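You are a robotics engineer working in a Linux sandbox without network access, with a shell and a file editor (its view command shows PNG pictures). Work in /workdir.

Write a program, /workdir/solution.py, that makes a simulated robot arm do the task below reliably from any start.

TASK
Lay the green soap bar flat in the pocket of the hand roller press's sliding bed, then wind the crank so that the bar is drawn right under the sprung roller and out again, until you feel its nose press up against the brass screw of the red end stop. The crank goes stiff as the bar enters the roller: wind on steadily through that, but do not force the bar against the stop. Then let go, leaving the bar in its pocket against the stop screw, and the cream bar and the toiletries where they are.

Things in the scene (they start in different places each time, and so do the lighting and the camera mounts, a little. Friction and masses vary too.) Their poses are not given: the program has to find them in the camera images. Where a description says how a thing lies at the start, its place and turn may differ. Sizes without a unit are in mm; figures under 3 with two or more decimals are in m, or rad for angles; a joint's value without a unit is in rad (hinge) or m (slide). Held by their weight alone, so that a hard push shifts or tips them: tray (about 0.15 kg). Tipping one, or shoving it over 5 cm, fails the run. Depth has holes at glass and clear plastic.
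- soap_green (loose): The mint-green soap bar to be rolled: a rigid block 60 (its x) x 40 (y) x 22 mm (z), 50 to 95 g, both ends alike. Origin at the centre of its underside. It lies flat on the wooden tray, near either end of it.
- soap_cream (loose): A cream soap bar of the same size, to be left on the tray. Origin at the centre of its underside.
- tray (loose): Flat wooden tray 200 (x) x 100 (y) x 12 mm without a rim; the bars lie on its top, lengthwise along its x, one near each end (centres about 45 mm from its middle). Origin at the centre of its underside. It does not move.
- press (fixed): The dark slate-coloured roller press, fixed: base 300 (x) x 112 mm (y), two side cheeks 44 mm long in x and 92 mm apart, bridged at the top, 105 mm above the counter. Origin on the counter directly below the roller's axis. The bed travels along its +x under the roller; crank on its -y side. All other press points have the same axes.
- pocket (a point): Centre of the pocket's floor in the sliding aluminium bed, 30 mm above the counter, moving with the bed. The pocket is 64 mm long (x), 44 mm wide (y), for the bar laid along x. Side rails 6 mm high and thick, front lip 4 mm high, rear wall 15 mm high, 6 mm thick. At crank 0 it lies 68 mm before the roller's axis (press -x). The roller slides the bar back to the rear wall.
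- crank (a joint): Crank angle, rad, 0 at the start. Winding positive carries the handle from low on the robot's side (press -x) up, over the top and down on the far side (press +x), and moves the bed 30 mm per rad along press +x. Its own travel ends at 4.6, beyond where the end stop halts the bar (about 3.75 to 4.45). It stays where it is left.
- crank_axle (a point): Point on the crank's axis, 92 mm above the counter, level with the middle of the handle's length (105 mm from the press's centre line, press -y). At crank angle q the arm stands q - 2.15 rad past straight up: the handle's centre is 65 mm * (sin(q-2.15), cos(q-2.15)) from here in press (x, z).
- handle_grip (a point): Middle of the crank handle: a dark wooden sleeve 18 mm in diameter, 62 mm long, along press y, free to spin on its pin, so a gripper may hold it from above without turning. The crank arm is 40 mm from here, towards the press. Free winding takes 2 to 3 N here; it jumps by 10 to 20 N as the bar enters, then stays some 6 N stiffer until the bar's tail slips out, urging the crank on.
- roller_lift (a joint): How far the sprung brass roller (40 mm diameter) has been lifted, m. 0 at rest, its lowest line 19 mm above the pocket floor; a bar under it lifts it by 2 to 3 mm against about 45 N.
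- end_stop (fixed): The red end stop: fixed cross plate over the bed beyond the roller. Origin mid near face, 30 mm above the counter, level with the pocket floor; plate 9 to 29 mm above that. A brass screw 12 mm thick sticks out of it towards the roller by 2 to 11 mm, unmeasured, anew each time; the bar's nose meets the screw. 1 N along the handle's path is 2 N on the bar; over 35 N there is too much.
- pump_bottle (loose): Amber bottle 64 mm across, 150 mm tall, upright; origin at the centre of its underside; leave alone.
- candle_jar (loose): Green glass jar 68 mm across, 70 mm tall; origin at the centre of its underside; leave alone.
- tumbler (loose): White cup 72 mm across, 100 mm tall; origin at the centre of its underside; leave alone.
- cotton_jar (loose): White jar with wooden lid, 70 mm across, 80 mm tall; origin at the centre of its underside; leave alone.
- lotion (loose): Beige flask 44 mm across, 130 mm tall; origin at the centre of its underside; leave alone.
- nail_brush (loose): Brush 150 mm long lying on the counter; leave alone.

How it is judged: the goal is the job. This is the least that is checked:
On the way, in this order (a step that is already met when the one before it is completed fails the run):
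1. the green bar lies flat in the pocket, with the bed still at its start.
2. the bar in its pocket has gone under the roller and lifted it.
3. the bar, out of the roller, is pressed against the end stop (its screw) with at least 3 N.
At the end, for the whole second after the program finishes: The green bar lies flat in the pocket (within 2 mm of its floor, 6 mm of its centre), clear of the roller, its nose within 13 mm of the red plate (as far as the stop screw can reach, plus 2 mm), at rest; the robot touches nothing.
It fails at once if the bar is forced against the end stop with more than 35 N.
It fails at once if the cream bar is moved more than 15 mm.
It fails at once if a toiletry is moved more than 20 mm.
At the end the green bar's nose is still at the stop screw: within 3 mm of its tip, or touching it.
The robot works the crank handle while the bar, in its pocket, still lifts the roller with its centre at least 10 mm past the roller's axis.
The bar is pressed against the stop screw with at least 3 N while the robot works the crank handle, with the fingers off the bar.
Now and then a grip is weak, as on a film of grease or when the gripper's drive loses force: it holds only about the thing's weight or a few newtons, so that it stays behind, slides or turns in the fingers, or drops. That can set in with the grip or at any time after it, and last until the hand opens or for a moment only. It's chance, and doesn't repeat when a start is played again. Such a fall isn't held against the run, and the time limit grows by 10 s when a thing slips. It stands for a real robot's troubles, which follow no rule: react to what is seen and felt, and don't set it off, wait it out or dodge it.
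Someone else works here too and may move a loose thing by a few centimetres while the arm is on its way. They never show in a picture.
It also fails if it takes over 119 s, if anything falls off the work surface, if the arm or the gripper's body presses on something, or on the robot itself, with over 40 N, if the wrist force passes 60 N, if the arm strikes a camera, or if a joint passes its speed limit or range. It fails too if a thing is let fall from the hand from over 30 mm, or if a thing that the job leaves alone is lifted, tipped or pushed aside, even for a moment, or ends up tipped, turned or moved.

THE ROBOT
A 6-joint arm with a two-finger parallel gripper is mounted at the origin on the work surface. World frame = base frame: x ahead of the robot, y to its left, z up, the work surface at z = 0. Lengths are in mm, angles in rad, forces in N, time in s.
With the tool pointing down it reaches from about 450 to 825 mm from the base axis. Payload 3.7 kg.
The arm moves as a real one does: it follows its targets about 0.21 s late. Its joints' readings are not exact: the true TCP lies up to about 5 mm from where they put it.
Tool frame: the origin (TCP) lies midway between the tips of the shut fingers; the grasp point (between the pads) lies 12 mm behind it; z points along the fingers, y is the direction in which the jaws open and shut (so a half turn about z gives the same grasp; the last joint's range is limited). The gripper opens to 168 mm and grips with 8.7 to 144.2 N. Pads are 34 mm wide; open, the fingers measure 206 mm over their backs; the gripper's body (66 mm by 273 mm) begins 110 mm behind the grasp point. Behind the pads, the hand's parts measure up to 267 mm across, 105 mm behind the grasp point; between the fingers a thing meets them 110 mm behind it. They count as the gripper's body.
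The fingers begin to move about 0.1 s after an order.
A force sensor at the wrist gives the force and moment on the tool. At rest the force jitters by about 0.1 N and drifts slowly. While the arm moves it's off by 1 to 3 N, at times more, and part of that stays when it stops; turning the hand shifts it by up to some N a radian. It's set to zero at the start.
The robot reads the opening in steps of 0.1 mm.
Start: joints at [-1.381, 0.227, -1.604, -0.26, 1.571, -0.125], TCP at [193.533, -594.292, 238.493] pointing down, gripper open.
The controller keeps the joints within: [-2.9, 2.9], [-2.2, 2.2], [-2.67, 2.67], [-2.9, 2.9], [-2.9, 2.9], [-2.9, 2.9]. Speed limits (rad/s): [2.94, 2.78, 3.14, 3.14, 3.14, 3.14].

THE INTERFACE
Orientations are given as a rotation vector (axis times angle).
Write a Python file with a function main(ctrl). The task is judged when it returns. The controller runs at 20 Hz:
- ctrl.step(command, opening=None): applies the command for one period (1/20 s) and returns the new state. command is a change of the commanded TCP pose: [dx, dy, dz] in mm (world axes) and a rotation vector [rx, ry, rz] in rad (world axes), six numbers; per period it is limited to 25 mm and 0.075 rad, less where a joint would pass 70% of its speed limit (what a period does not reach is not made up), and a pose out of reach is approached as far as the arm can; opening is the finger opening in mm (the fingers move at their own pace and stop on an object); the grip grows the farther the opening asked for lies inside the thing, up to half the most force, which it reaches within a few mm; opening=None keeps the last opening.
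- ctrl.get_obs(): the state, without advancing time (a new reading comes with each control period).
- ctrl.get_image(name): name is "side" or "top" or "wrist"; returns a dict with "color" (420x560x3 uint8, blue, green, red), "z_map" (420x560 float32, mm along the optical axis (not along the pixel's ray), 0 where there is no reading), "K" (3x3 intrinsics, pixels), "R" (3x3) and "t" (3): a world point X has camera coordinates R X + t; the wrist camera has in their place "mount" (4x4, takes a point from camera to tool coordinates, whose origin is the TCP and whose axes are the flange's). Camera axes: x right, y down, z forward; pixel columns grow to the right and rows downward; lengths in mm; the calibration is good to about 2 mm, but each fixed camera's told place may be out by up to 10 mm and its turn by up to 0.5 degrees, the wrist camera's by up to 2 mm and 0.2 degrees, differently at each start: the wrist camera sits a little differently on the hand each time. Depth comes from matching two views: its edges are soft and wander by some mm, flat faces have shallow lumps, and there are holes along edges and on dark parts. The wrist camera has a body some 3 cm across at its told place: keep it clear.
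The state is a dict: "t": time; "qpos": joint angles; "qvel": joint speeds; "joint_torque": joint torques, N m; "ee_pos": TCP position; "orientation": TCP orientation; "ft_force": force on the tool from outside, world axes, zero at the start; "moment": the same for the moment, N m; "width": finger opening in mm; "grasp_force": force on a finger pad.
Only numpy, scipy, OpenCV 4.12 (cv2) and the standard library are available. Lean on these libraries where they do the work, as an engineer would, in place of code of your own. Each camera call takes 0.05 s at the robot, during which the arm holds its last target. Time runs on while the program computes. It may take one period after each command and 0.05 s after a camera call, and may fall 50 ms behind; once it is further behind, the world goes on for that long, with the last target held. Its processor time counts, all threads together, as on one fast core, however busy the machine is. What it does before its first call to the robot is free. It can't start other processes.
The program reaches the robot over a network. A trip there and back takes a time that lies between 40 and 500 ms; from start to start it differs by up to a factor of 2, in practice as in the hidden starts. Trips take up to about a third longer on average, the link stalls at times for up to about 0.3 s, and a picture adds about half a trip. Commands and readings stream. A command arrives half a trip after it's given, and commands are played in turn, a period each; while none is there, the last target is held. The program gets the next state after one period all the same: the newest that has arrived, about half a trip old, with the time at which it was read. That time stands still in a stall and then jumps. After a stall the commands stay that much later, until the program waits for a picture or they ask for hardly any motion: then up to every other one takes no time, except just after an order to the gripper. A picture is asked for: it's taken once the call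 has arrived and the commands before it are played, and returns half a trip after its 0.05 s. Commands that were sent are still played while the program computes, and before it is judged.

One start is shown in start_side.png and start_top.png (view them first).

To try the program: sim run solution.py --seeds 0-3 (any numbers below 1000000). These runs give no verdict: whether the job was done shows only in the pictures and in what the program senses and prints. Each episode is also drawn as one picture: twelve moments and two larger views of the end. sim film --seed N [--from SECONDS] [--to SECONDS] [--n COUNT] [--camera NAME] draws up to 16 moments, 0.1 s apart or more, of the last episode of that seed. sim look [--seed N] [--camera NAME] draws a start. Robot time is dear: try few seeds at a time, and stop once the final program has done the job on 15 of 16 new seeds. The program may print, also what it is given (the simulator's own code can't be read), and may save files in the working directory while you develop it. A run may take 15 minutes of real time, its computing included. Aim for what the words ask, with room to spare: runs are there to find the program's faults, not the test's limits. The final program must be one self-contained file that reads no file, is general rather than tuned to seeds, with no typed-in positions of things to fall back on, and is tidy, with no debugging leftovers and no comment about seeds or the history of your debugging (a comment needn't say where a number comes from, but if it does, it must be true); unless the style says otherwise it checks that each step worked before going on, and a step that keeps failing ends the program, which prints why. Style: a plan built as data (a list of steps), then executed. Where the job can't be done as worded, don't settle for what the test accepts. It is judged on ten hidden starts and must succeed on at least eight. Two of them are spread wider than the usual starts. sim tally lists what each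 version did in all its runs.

View /workdir/start_side.png

View /workdir/start_top.png

```bash
cd /workdir; ls -la; sim --help; nproc; python3 -V
```

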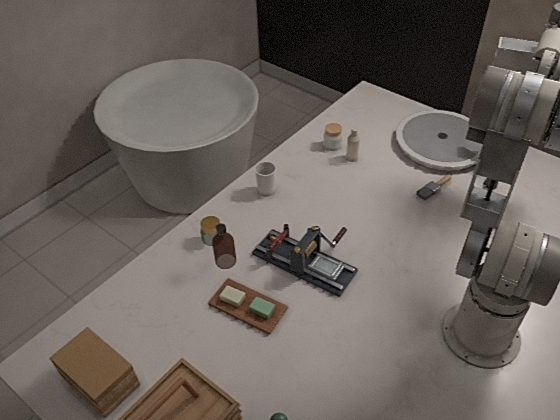

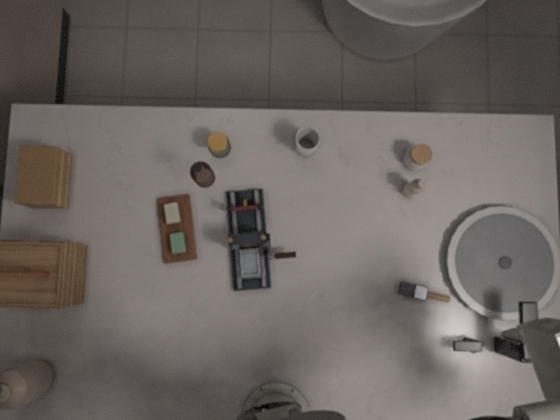

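```text
total 612
drwxr-xr-x  3 agent agent   4096 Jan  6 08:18 .
drwxr-xr-x 23 root  root    4096 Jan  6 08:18 ..
drwxr-xr-x  2 agent agent   4096 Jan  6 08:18 pics
-rw-r--r--  1 agent agent 343677 Jan  1  1970 start_side.png
-rw-r--r--  1 agent agent 269514 Jan  1  1970 start_top.png
usage: sim [-h] {run,look,film,tally} ...

positional arguments:
  {run,look,film,tally}

options:
  -h, --help            show this help message and exit
4
Python 3.13.15
```

```bash
cd /workdir; for c in run look film tally; do sim $c --help; done; for s in 0 1 2 3 4 5; do sim look --seed $s --camera top; done; ls pics; python3 -c "import matplotlib"
```

```text
usage: sim run [-h] [--seeds SEEDS] [--film] program

positional arguments:
  program

options:
  -h, --help     show this help message and exit
  --seeds SEEDS
  --film
usage: sim look [-h] [--seed SEED] [--camera CAMERA]

options:
  -h, --help       show this help message and exit
  --seed SEED
  --camera CAMERA
usage: sim film [-h] [--seed SEED] [--from START] [--to STOP] [--n N]
                [--camera CAMERA]

options:
  -h, --help       show this help message and exit
  --seed SEED
  --from START
  --to STOP
  --n N
  --camera CAMERA
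usage: sim tally [-h] [program]

positional arguments:
  program

options:
  -h, --help  show this help message and exit
picture: /workdir/pics/look_1.png
picture: /workdir/pics/look_2.png
picture: /workdir/pics/look_3.png
picture: /workdir/pics/look_4.png
picture: /workdir/pics/look_5.png
picture: /workdir/pics/look_6.png
look_1.png
look_2.png
look_3.png
look_4.png
look_5.png
look_6.png
Traceback (most recent call last):
  File "<string>", line 1, in <module>
    import matplotlib
ModuleNotFoundError: No module named 'matplotlib'
```

```bash
cd /workdir; for s in 6 7 8 9 10 11; do sim look --seed $s --camera top; done; python3 -c "
import cv2,numpy as np
im=[cv2.imread(f'pics/look_{i}.png') for i in range(1,13)]
print(im[0].shape)
cv2.imwrite('m.png',np.vstack([np.hstack(im[i:i+3]) for i in (0,3,6,9)]))"
```

View /workdir/m.png

```text
picture: /workdir/pics/look_7.png
picture: /workdir/pics/look_8.png
picture: /workdir/pics/look_9.png
picture: /workdir/pics/look_10.png
picture: /workdir/pics/look_11.png
picture: /workdir/pics/look_12.png
(420, 560, 3)
```

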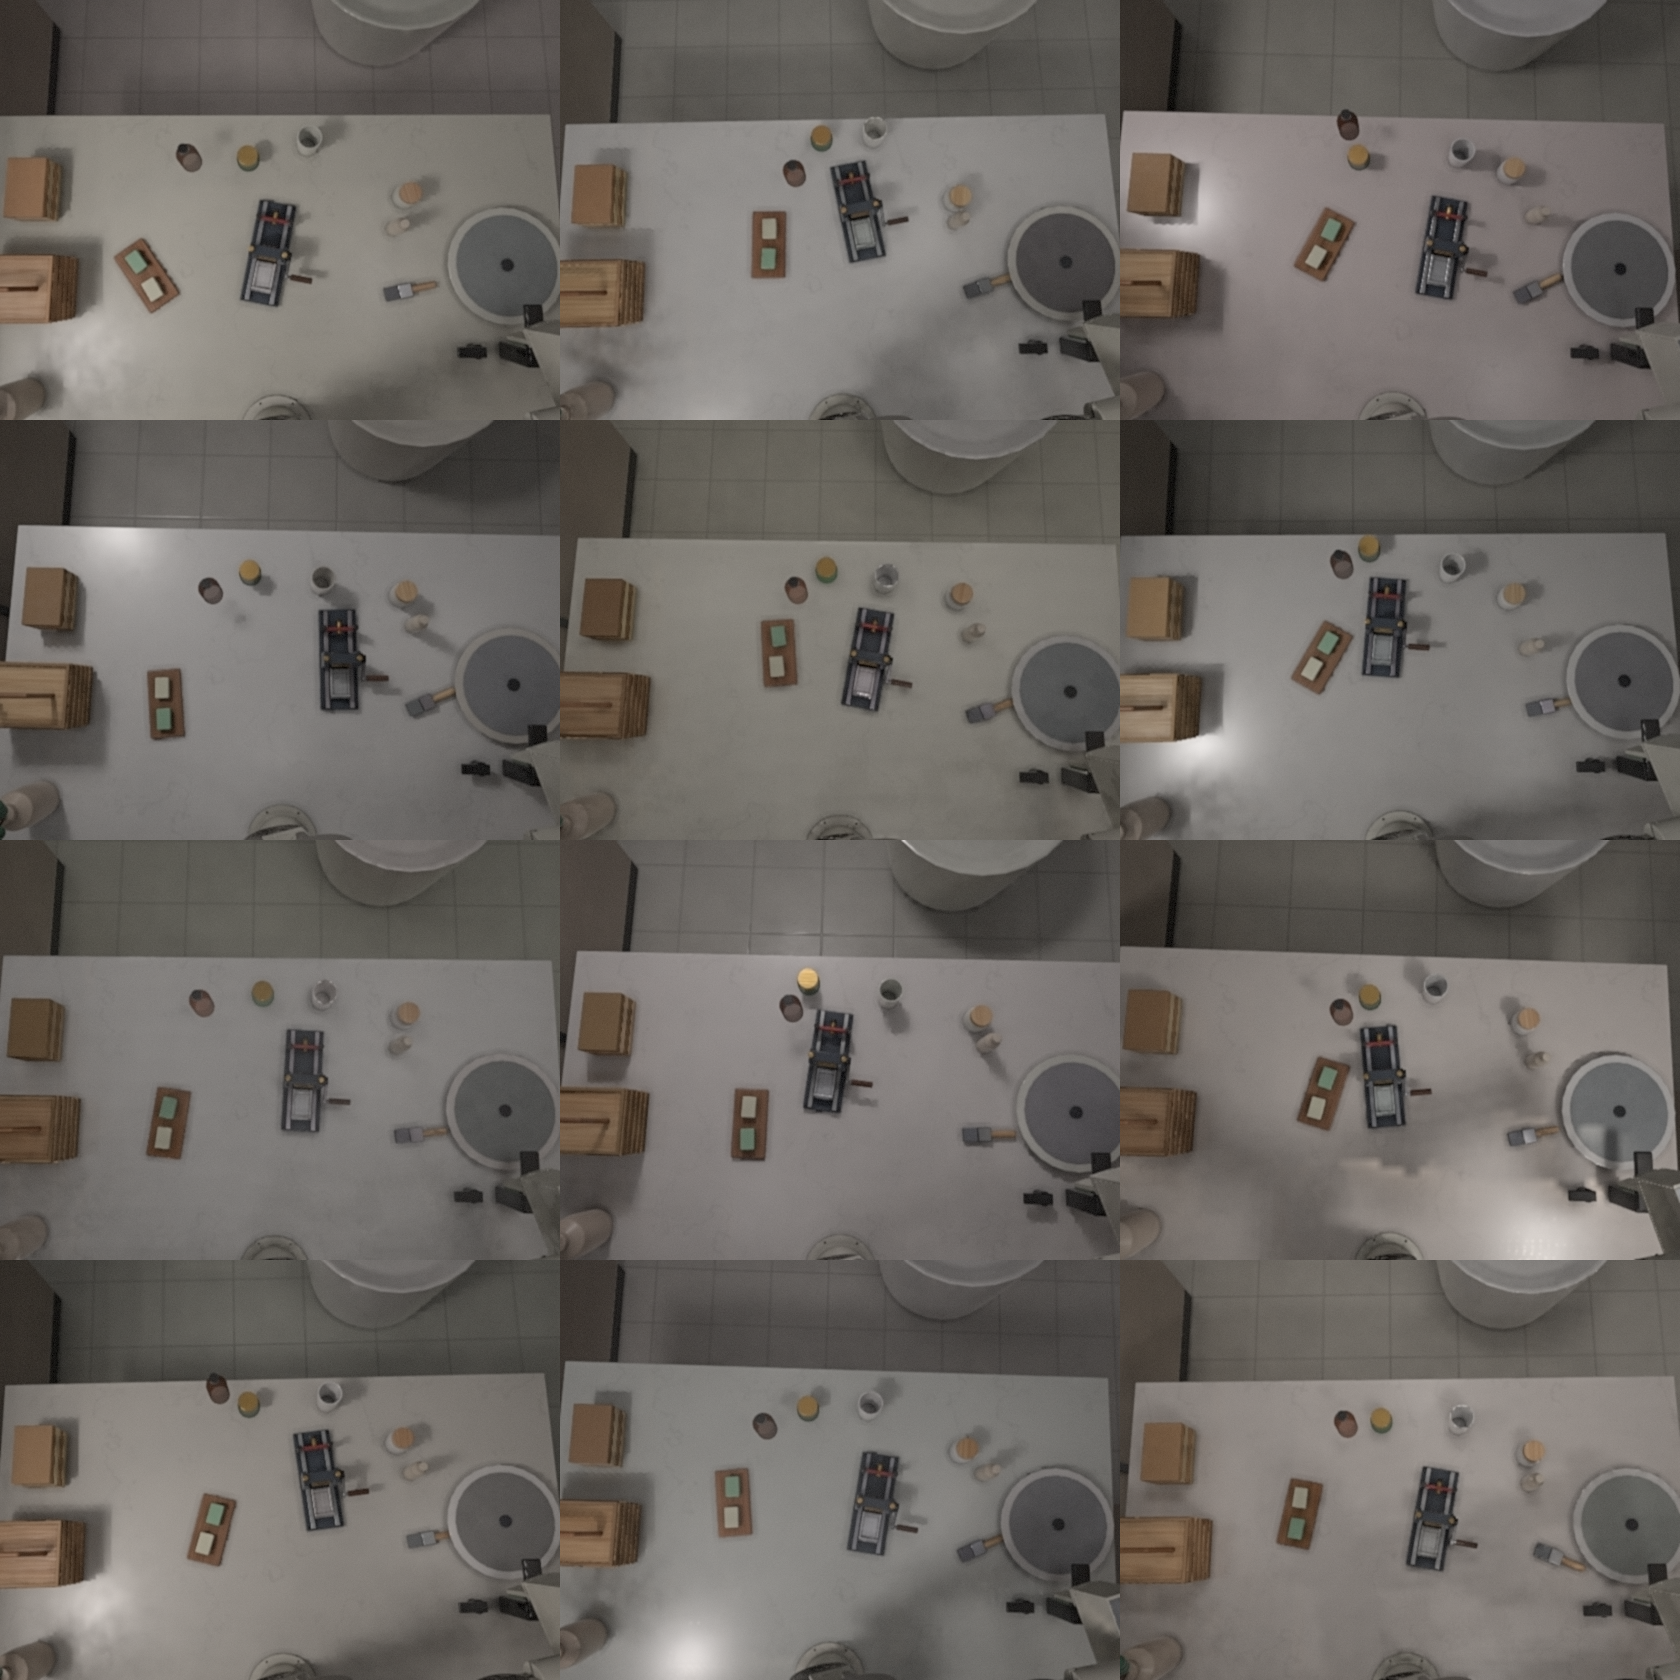

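```bash
cd /workdir; mkdir -p d; cat > p0.py <<'E'
import numpy as np,pickle
from scipy.spatial.transform import Rotation as Ro
def main(c):
    o=c.get_obs();print(o)
    print(Ro.from_rotvec(o['orientation']).as_matrix())
    d={}
    for n in('top','side','wrist'):
        d[n]=c.get_image(n);print(n,{k:v for k,v in d[n].items() if k not in('color','z_map')},c.get_obs()['t'])
    pickle.dump(d,open('/workdir/d/p0.pk','wb'))
E
sim run p0.py --seeds 0; python3 -c "
import pickle,cv2,numpy as np
d=pickle.load(open('d/p0.pk','rb'))
r=[]
for n in d:
  z=d[n]['z_map'];v=z[z>0];a,b=np.percentile(v,[2,70])
  r.append(np.hstack([d[n]['color'],cv2.applyColorMap(np.clip((z-a)/(b-a)*255,0,255).astype('u1'),2)]))
cv2.imwrite('m.png',np.vstack(r))"
```

View /workdir/m.png

```text
seed 0: ran (2.61 s)
  peaks (forces smoothed over 0.04 s; joint_speed as a share of its limit): {'wrist_N': 0.03, 'joint_speed': 0.0}
  printed:
    {'t': 0.0, 'qpos': array([-1.3811025 ,  0.22723209, -1.60423007, -0.25952509,  1.57080131,
           -0.1251066 ]), 'qvel': array([ 1.77777168e-03, -1.15875305e-03, -3.14584507e-03, -1.00913844e-03,
           -2.77500163e-03,  4.70074687e-05]), 'joint_torque': array([ 5.73712296e-03, -4.49480429e+01,  3.69553597e+01, -8.77443344e+00,
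           -1.16376704e-02,  4.41584545e-03]), 'ee_pos': array([ 193.49293943, -594.08972229,  237.97532052]), 'orientation': array([-2.54155922e+00,  1.84530630e+00,  1.30160689e-03]), 'ft_force': array([0., 0., 0.]), 'moment': array([-4.58963862e-05, -6.45776816e-04,  3.90637112e-04]), 'grasp_force': 0.0, 'width': 168.046}
    [[ 3.09626586e-01 -9.50858209e-01 -2.10197092e-04]
     [-9.50857559e-01 -3.09626622e-01  1.12121472e-03]
     [-1.13119883e-03 -1.47290392e-04 -9.99999349e-01]]
    top {'K': array([[456.24236745,   0.        , 273.71538263],
           [  0.        , 456.24236745, 215.99350573],
           [  0.        ,   0.        ,   1.        ]]), 'R': array([[-0.01016695, -0.99994767,  0.00113321],
           [-0.98998935,  0.00990614, -0.14079404],
           [ 0.14077545, -0.00255331, -0.99003826]]), 't': array([  12.78575698,  608.61303224, 1276.57693197])} 0.2667
    side {'K': array([[537.38489589,   0.        , 294.88785913],
           [  0.        , 537.38489589, 214.50347759],
           [  0.        ,   0.        ,   1.        ]]), 'R': array([[-0.78243003, -0.62258148,  0.0139838 ],
           [-0.45120004,  0.55128337, -0.70178713],
           [ 0.42921063, -0.55540881, -0.71224945]]), 't': array([ 473.62495783,  313.81169336, 1398.73305572])} 0.7667
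    wrist {'K': array([[391.36169262,   0.        , 279.07017033],
           [  0.        , 391.36169262, 210.83396003],
           [  0.        ,   0.        ,   1.        ]]), 'mount': array([[ 4.97514207e-05, -9.71162163e-01, -2.38419905e-01,
             8.13692015e+01],
           [ 9.99999880e-01, -6.77488176e-05,  4.84634464e-04,
            -9.45271160e+00],
           [-4.86811321e-04, -2.38419900e-01,  9.71162043e-01,
            -2.20791465e+02],
           [ 0.00000000e+00,  0.00000000e+00,  0.00000000e+00,
             1.00000000e+00]])} 1.1833
1 run
```

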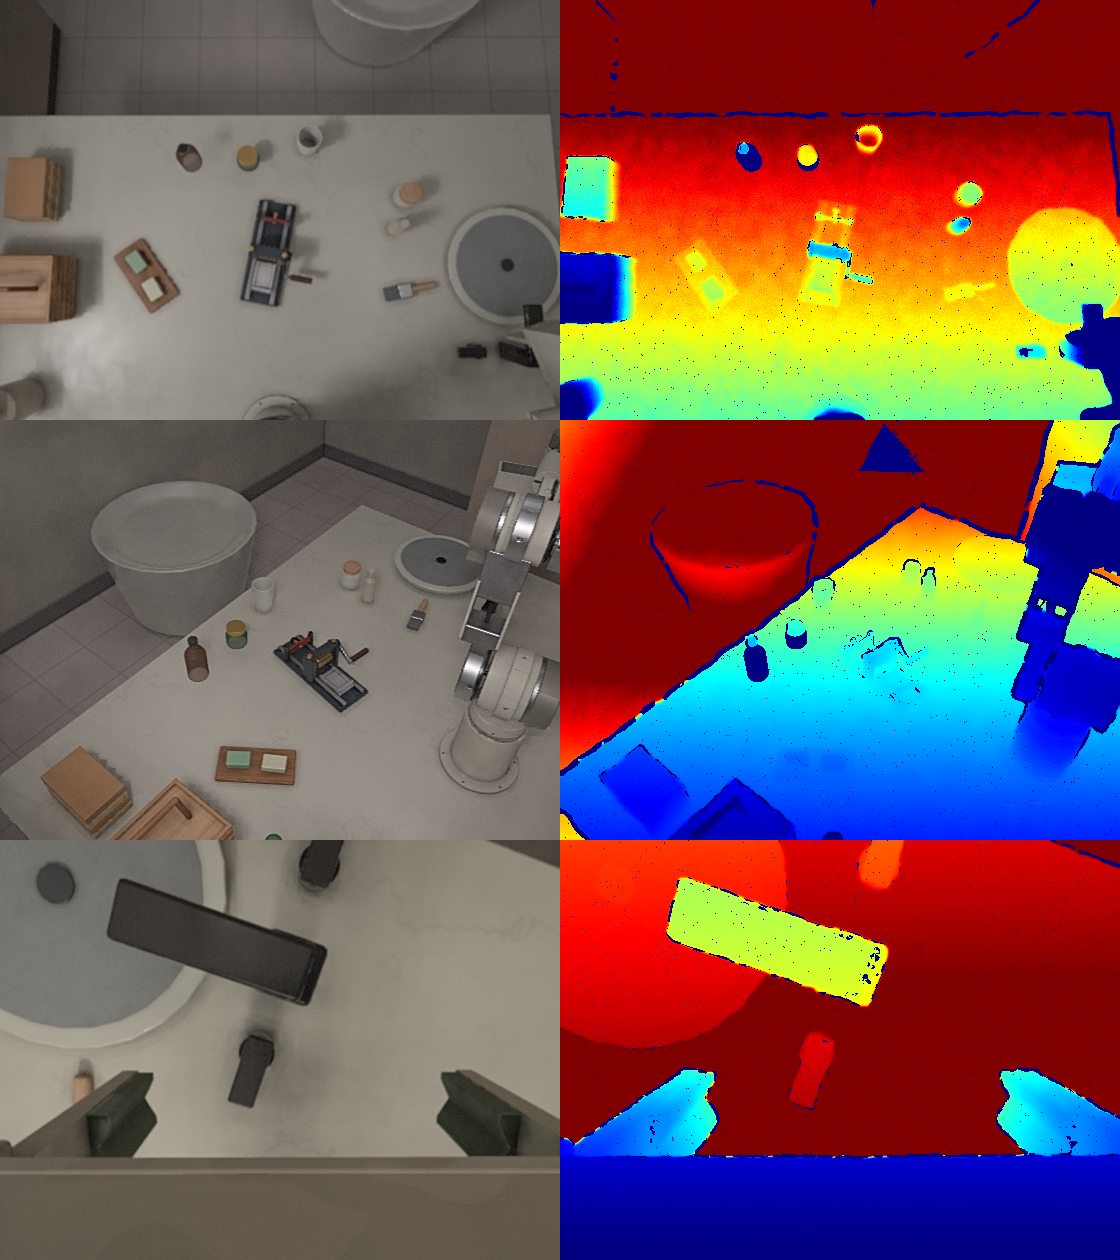

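```bash
cd /workdir; cat > base.py <<'E'
import numpy as np,pickle,cv2,time
from scipy.spatial.transform import Rotation as Ro
DT=0.05
def down(yaw): return Ro.from_euler('z',yaw)*Ro.from_euler('x',np.pi)
class Arm:
    def __init__(s,c):
        s.c=c;s.o=c.get_obs();s.p=np.array(s.o['ee_pos'],float);s.R=Ro.from_rotvec(s.o['orientation']);s.log=[]
    def step(s,p=None,R=None,opening=None):
        p=s.p if p is None else np.array(p,float);R=s.R if R is None else R
        s.o=s.c.step(np.r_[p-s.p,(R*s.R.inv()).as_rotvec()],opening);s.p=p;s.R=R
        s.log.append((s.p.copy(),s.o));return s.o
    def wait(s,t,opening=None):
        for _ in range(int(t/DT)):s.step(opening=opening)
    def move(s,p,yaw=None,v=300,opening=None):
        p=np.array(p,float);p0=s.p.copy();R0=s.R;rv=((down(yaw) if yaw is not None else R0)*R0.inv()).as_rotvec()
        d=np.linalg.norm(p-p0)
        T=max(1.57*d/v,1.57*np.linalg.norm(rv)/1.1,np.sqrt(d/150),.15);n=int(np.ceil(T/DT))
        for i in range(1,n+1):
            u=(1-np.cos(np.pi*i/n))/2
            s.step(p0+u*(p-p0),Ro.from_rotvec(rv*u)*R0,opening)
    def snap(s,w=0.9):
        s.wait(w);im=s.c.get_image('wrist');o=s.step();im['o']=o;im['cmd']=s.p.copy();return im
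def cloud(im):
    K=im['K'];z=im['z_map'];v,u=np.indices(z.shape)
    P=np.dstack([(u-K[0,2])/K[0,0]*z,(v-K[1,2])/K[1,1]*z,z])
    if 'mount' in im:
        P=P@im['mount'][:3,:3].T+im['mount'][:3,3]
        return P@Ro.from_rotvec(im['o']['orientation']).as_matrix().T+im['o']['ee_pos']
    return (P-im['t'])@im['R']
E
python3 -c "
from base import *
d=pickle.load(open('d/p0.pk','rb'));P=cloud(d['top'])
for v,u in[(275,263),(253,270),(216,275),(279,301),(260,136),(289,152),(330,300),(170,330),(330,150),(352,470),(350,515),(290,20),(400,20)]:print(v,u,P[v,u].round(),d['top']['color'][v,u])
cv2.imwrite('m.png',cv2.resize(d['top']['color'][180:330,100:330],None,fx=5,fy=5,interpolation=2))
"
```

View /workdir/m.png

```text
275 263 [440.  39.  31.] [144 145 149]
253 270 [498.  18. 110.] [64 59 56]
216 275 [608.   3.  46.] [ 77  96 118]
279 301 [427. -68.  62.] [38 46 60]
260 136 [486. 403.  36.] [123 142 122]
289 152 [404. 355.  36.] [147 163 167]
330 300 [282. -66.   3.] [126 134 139]
170 330 [ 753. -165.    4.] [124 132 136]
330 150 [286. 367.  -2.] [155 163 168]
352 470 [ 224. -529.   56.] [25 26 27]
350 515 [ 234. -632.   98.] [27 29 31]
290 20 [407. 634. 211.] [35 52 77]
400 20 [128. 660. 129.] [68 78 87]
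```

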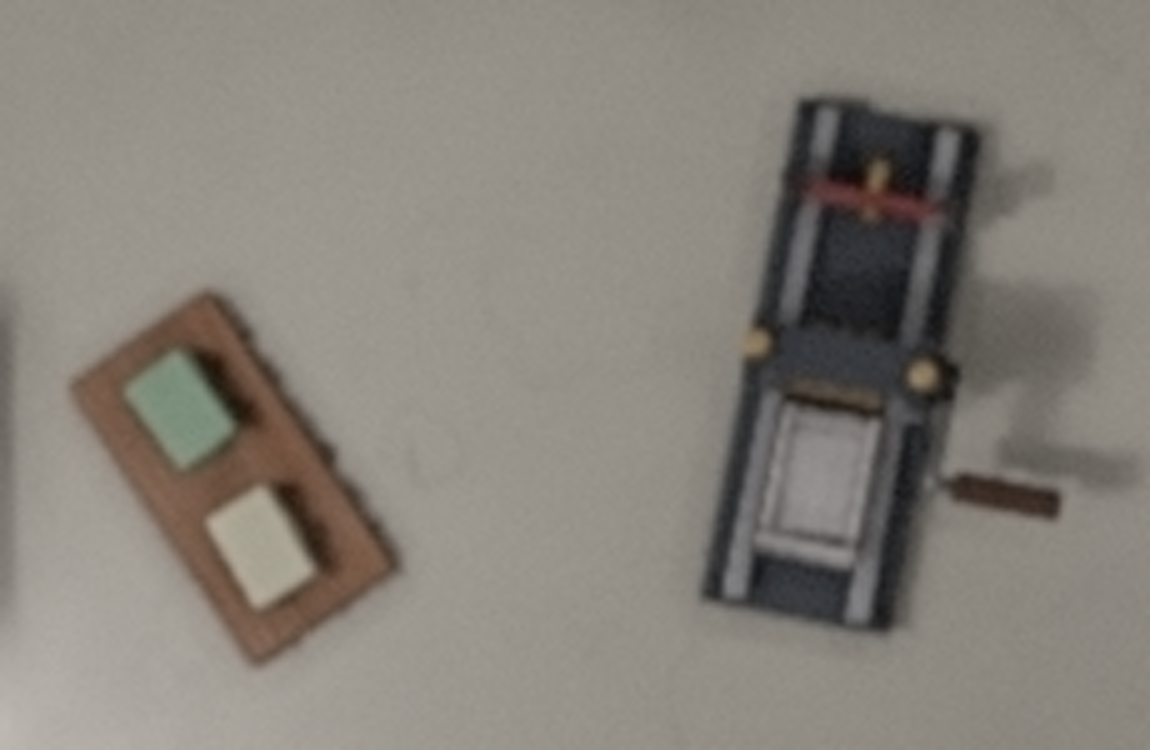

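```bash
cd /workdir; cat base.py > p1.py; cat >> p1.py <<'E'
def main(c):
    a=Arm(c);d={}
    yaw=-0.19;O=np.array([503,22,0]);Rz=Ro.from_euler('z',yaw)
    W=lambda x,y,z:O+Rz.apply([x,y,z])
    a.move([250,-560,280],-1.1);a.move([450,-280,280],-.5)
    a.move(W(-68,0,220),yaw);d['hi']=a.snap()
    a.move(W(-90,0,130),yaw);d['mid']=a.snap()
    a.wait(1,70);d['mid70']=a.snap()
    a.wait(1,40);d['mid40']=a.snap()
    a.wait(1,18);d['mid18']=a.snap()
    a.wait(1,0);d['mid0']=a.snap()
    a.wait(1,70)
    a.move(W(-68,0,75),yaw);d['low']=a.snap()
    a.move(W(-68,0,200),yaw)
    a.move(W(0,-105,200),yaw+np.pi/2);d['hanP']=a.snap()
    a.move(W(-54,-105,110),yaw+np.pi/2);d['hanP2']=a.snap()
    a.move(W(-54,-105,200),yaw+np.pi/2)
    a.move([486,403,140],0.55,opening=100);d['bar']=a.snap()
    for k in d:print(k,d[k]['cmd'].round(1),d[k]['o']['ee_pos'].round(1),d[k]['o']['qpos'].round(2),d[k]['o']['width'],d[k]['o']['ft_force'].round(1))
    pickle.dump((d,a.log),open('/workdir/d/p1.pk','wb'))
E
sim run p1.py --seeds 0; python3 -c "
import pickle,cv2,numpy as np
d,_=pickle.load(open('d/p1.pk','rb'))
im=[d[k]['color'] for k in d]+[d['hi']['color']*0]*2
cv2.imwrite('m.png',np.vstack([np.hstack(im[i:i+3]) for i in (0,3,6,9)]))"
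```

View /workdir/m.png

```text
seed 0: ran (33.93 s)
  peaks (forces smoothed over 0.04 s; joint_speed as a share of its limit): {'wrist_N': 1.79, 'joint_speed': 0.39}
  printed:
    hi [436.2  34.8 220. ] [436.3  34.7 220.5] [-0.1  -0.34 -2.2  -0.28  1.57  0.09] 168.046 [-1.2 -0.4  0. ]
    mid [414.6  39.  130. ] [414.7  38.8 130.5] [-0.09 -0.26 -2.45 -0.62  1.57  0.1 ] 168.046 [-1.1 -0.2 -0.1]
    mid70 [414.6  39.  130. ] [414.7  38.8 130.5] [-0.09 -0.26 -2.45 -0.62  1.57  0.1 ] 69.934 [-1.1 -0.4 -0.1]
    mid40 [414.6  39.  130. ] [414.7  38.8 130.5] [-0.09 -0.26 -2.45 -0.62  1.57  0.1 ] 40.004 [-1.  -0.4 -0. ]
    mid18 [414.6  39.  130. ] [414.7  38.8 130.5] [-0.09 -0.26 -2.45 -0.62  1.57  0.1 ] 17.958 [-1.1 -0.4 -0.1]
    mid0 [414.6  39.  130. ] [414.7  38.8 130.5] [-0.09 -0.26 -2.45 -0.62  1.57  0.1 ] 0.438 [-1.1 -0.4 -0.1]
    low [436.2  34.8  75. ] [436.3  34.6  75.6] [-0.1  -0.01 -2.48 -0.9   1.57  0.09] 69.934 [-1.3 -0.3 -0. ]
    hanP [483.2 -81.1 200. ] [483.2 -81.3 200.5] [-0.33 -0.14 -2.11 -0.4   1.57 -1.71] 69.934 [-1.2 -2.   0.1]
    hanP2 [430.1 -70.9 110. ] [430.2 -71.1 110.5] [-0.34 -0.13 -2.43 -0.73  1.57 -1.73] 69.934 [-0.9 -2.   0. ]
    bar [486. 403. 140.] [486.  402.8 140.5] [ 0.57  0.36 -1.76 -0.55  1.57  0.02] 100.01 [-1.4 -1.2 -0. ]
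seed 0 drawn, picture: /workdir/pics/film_2_0.png
1 run
```

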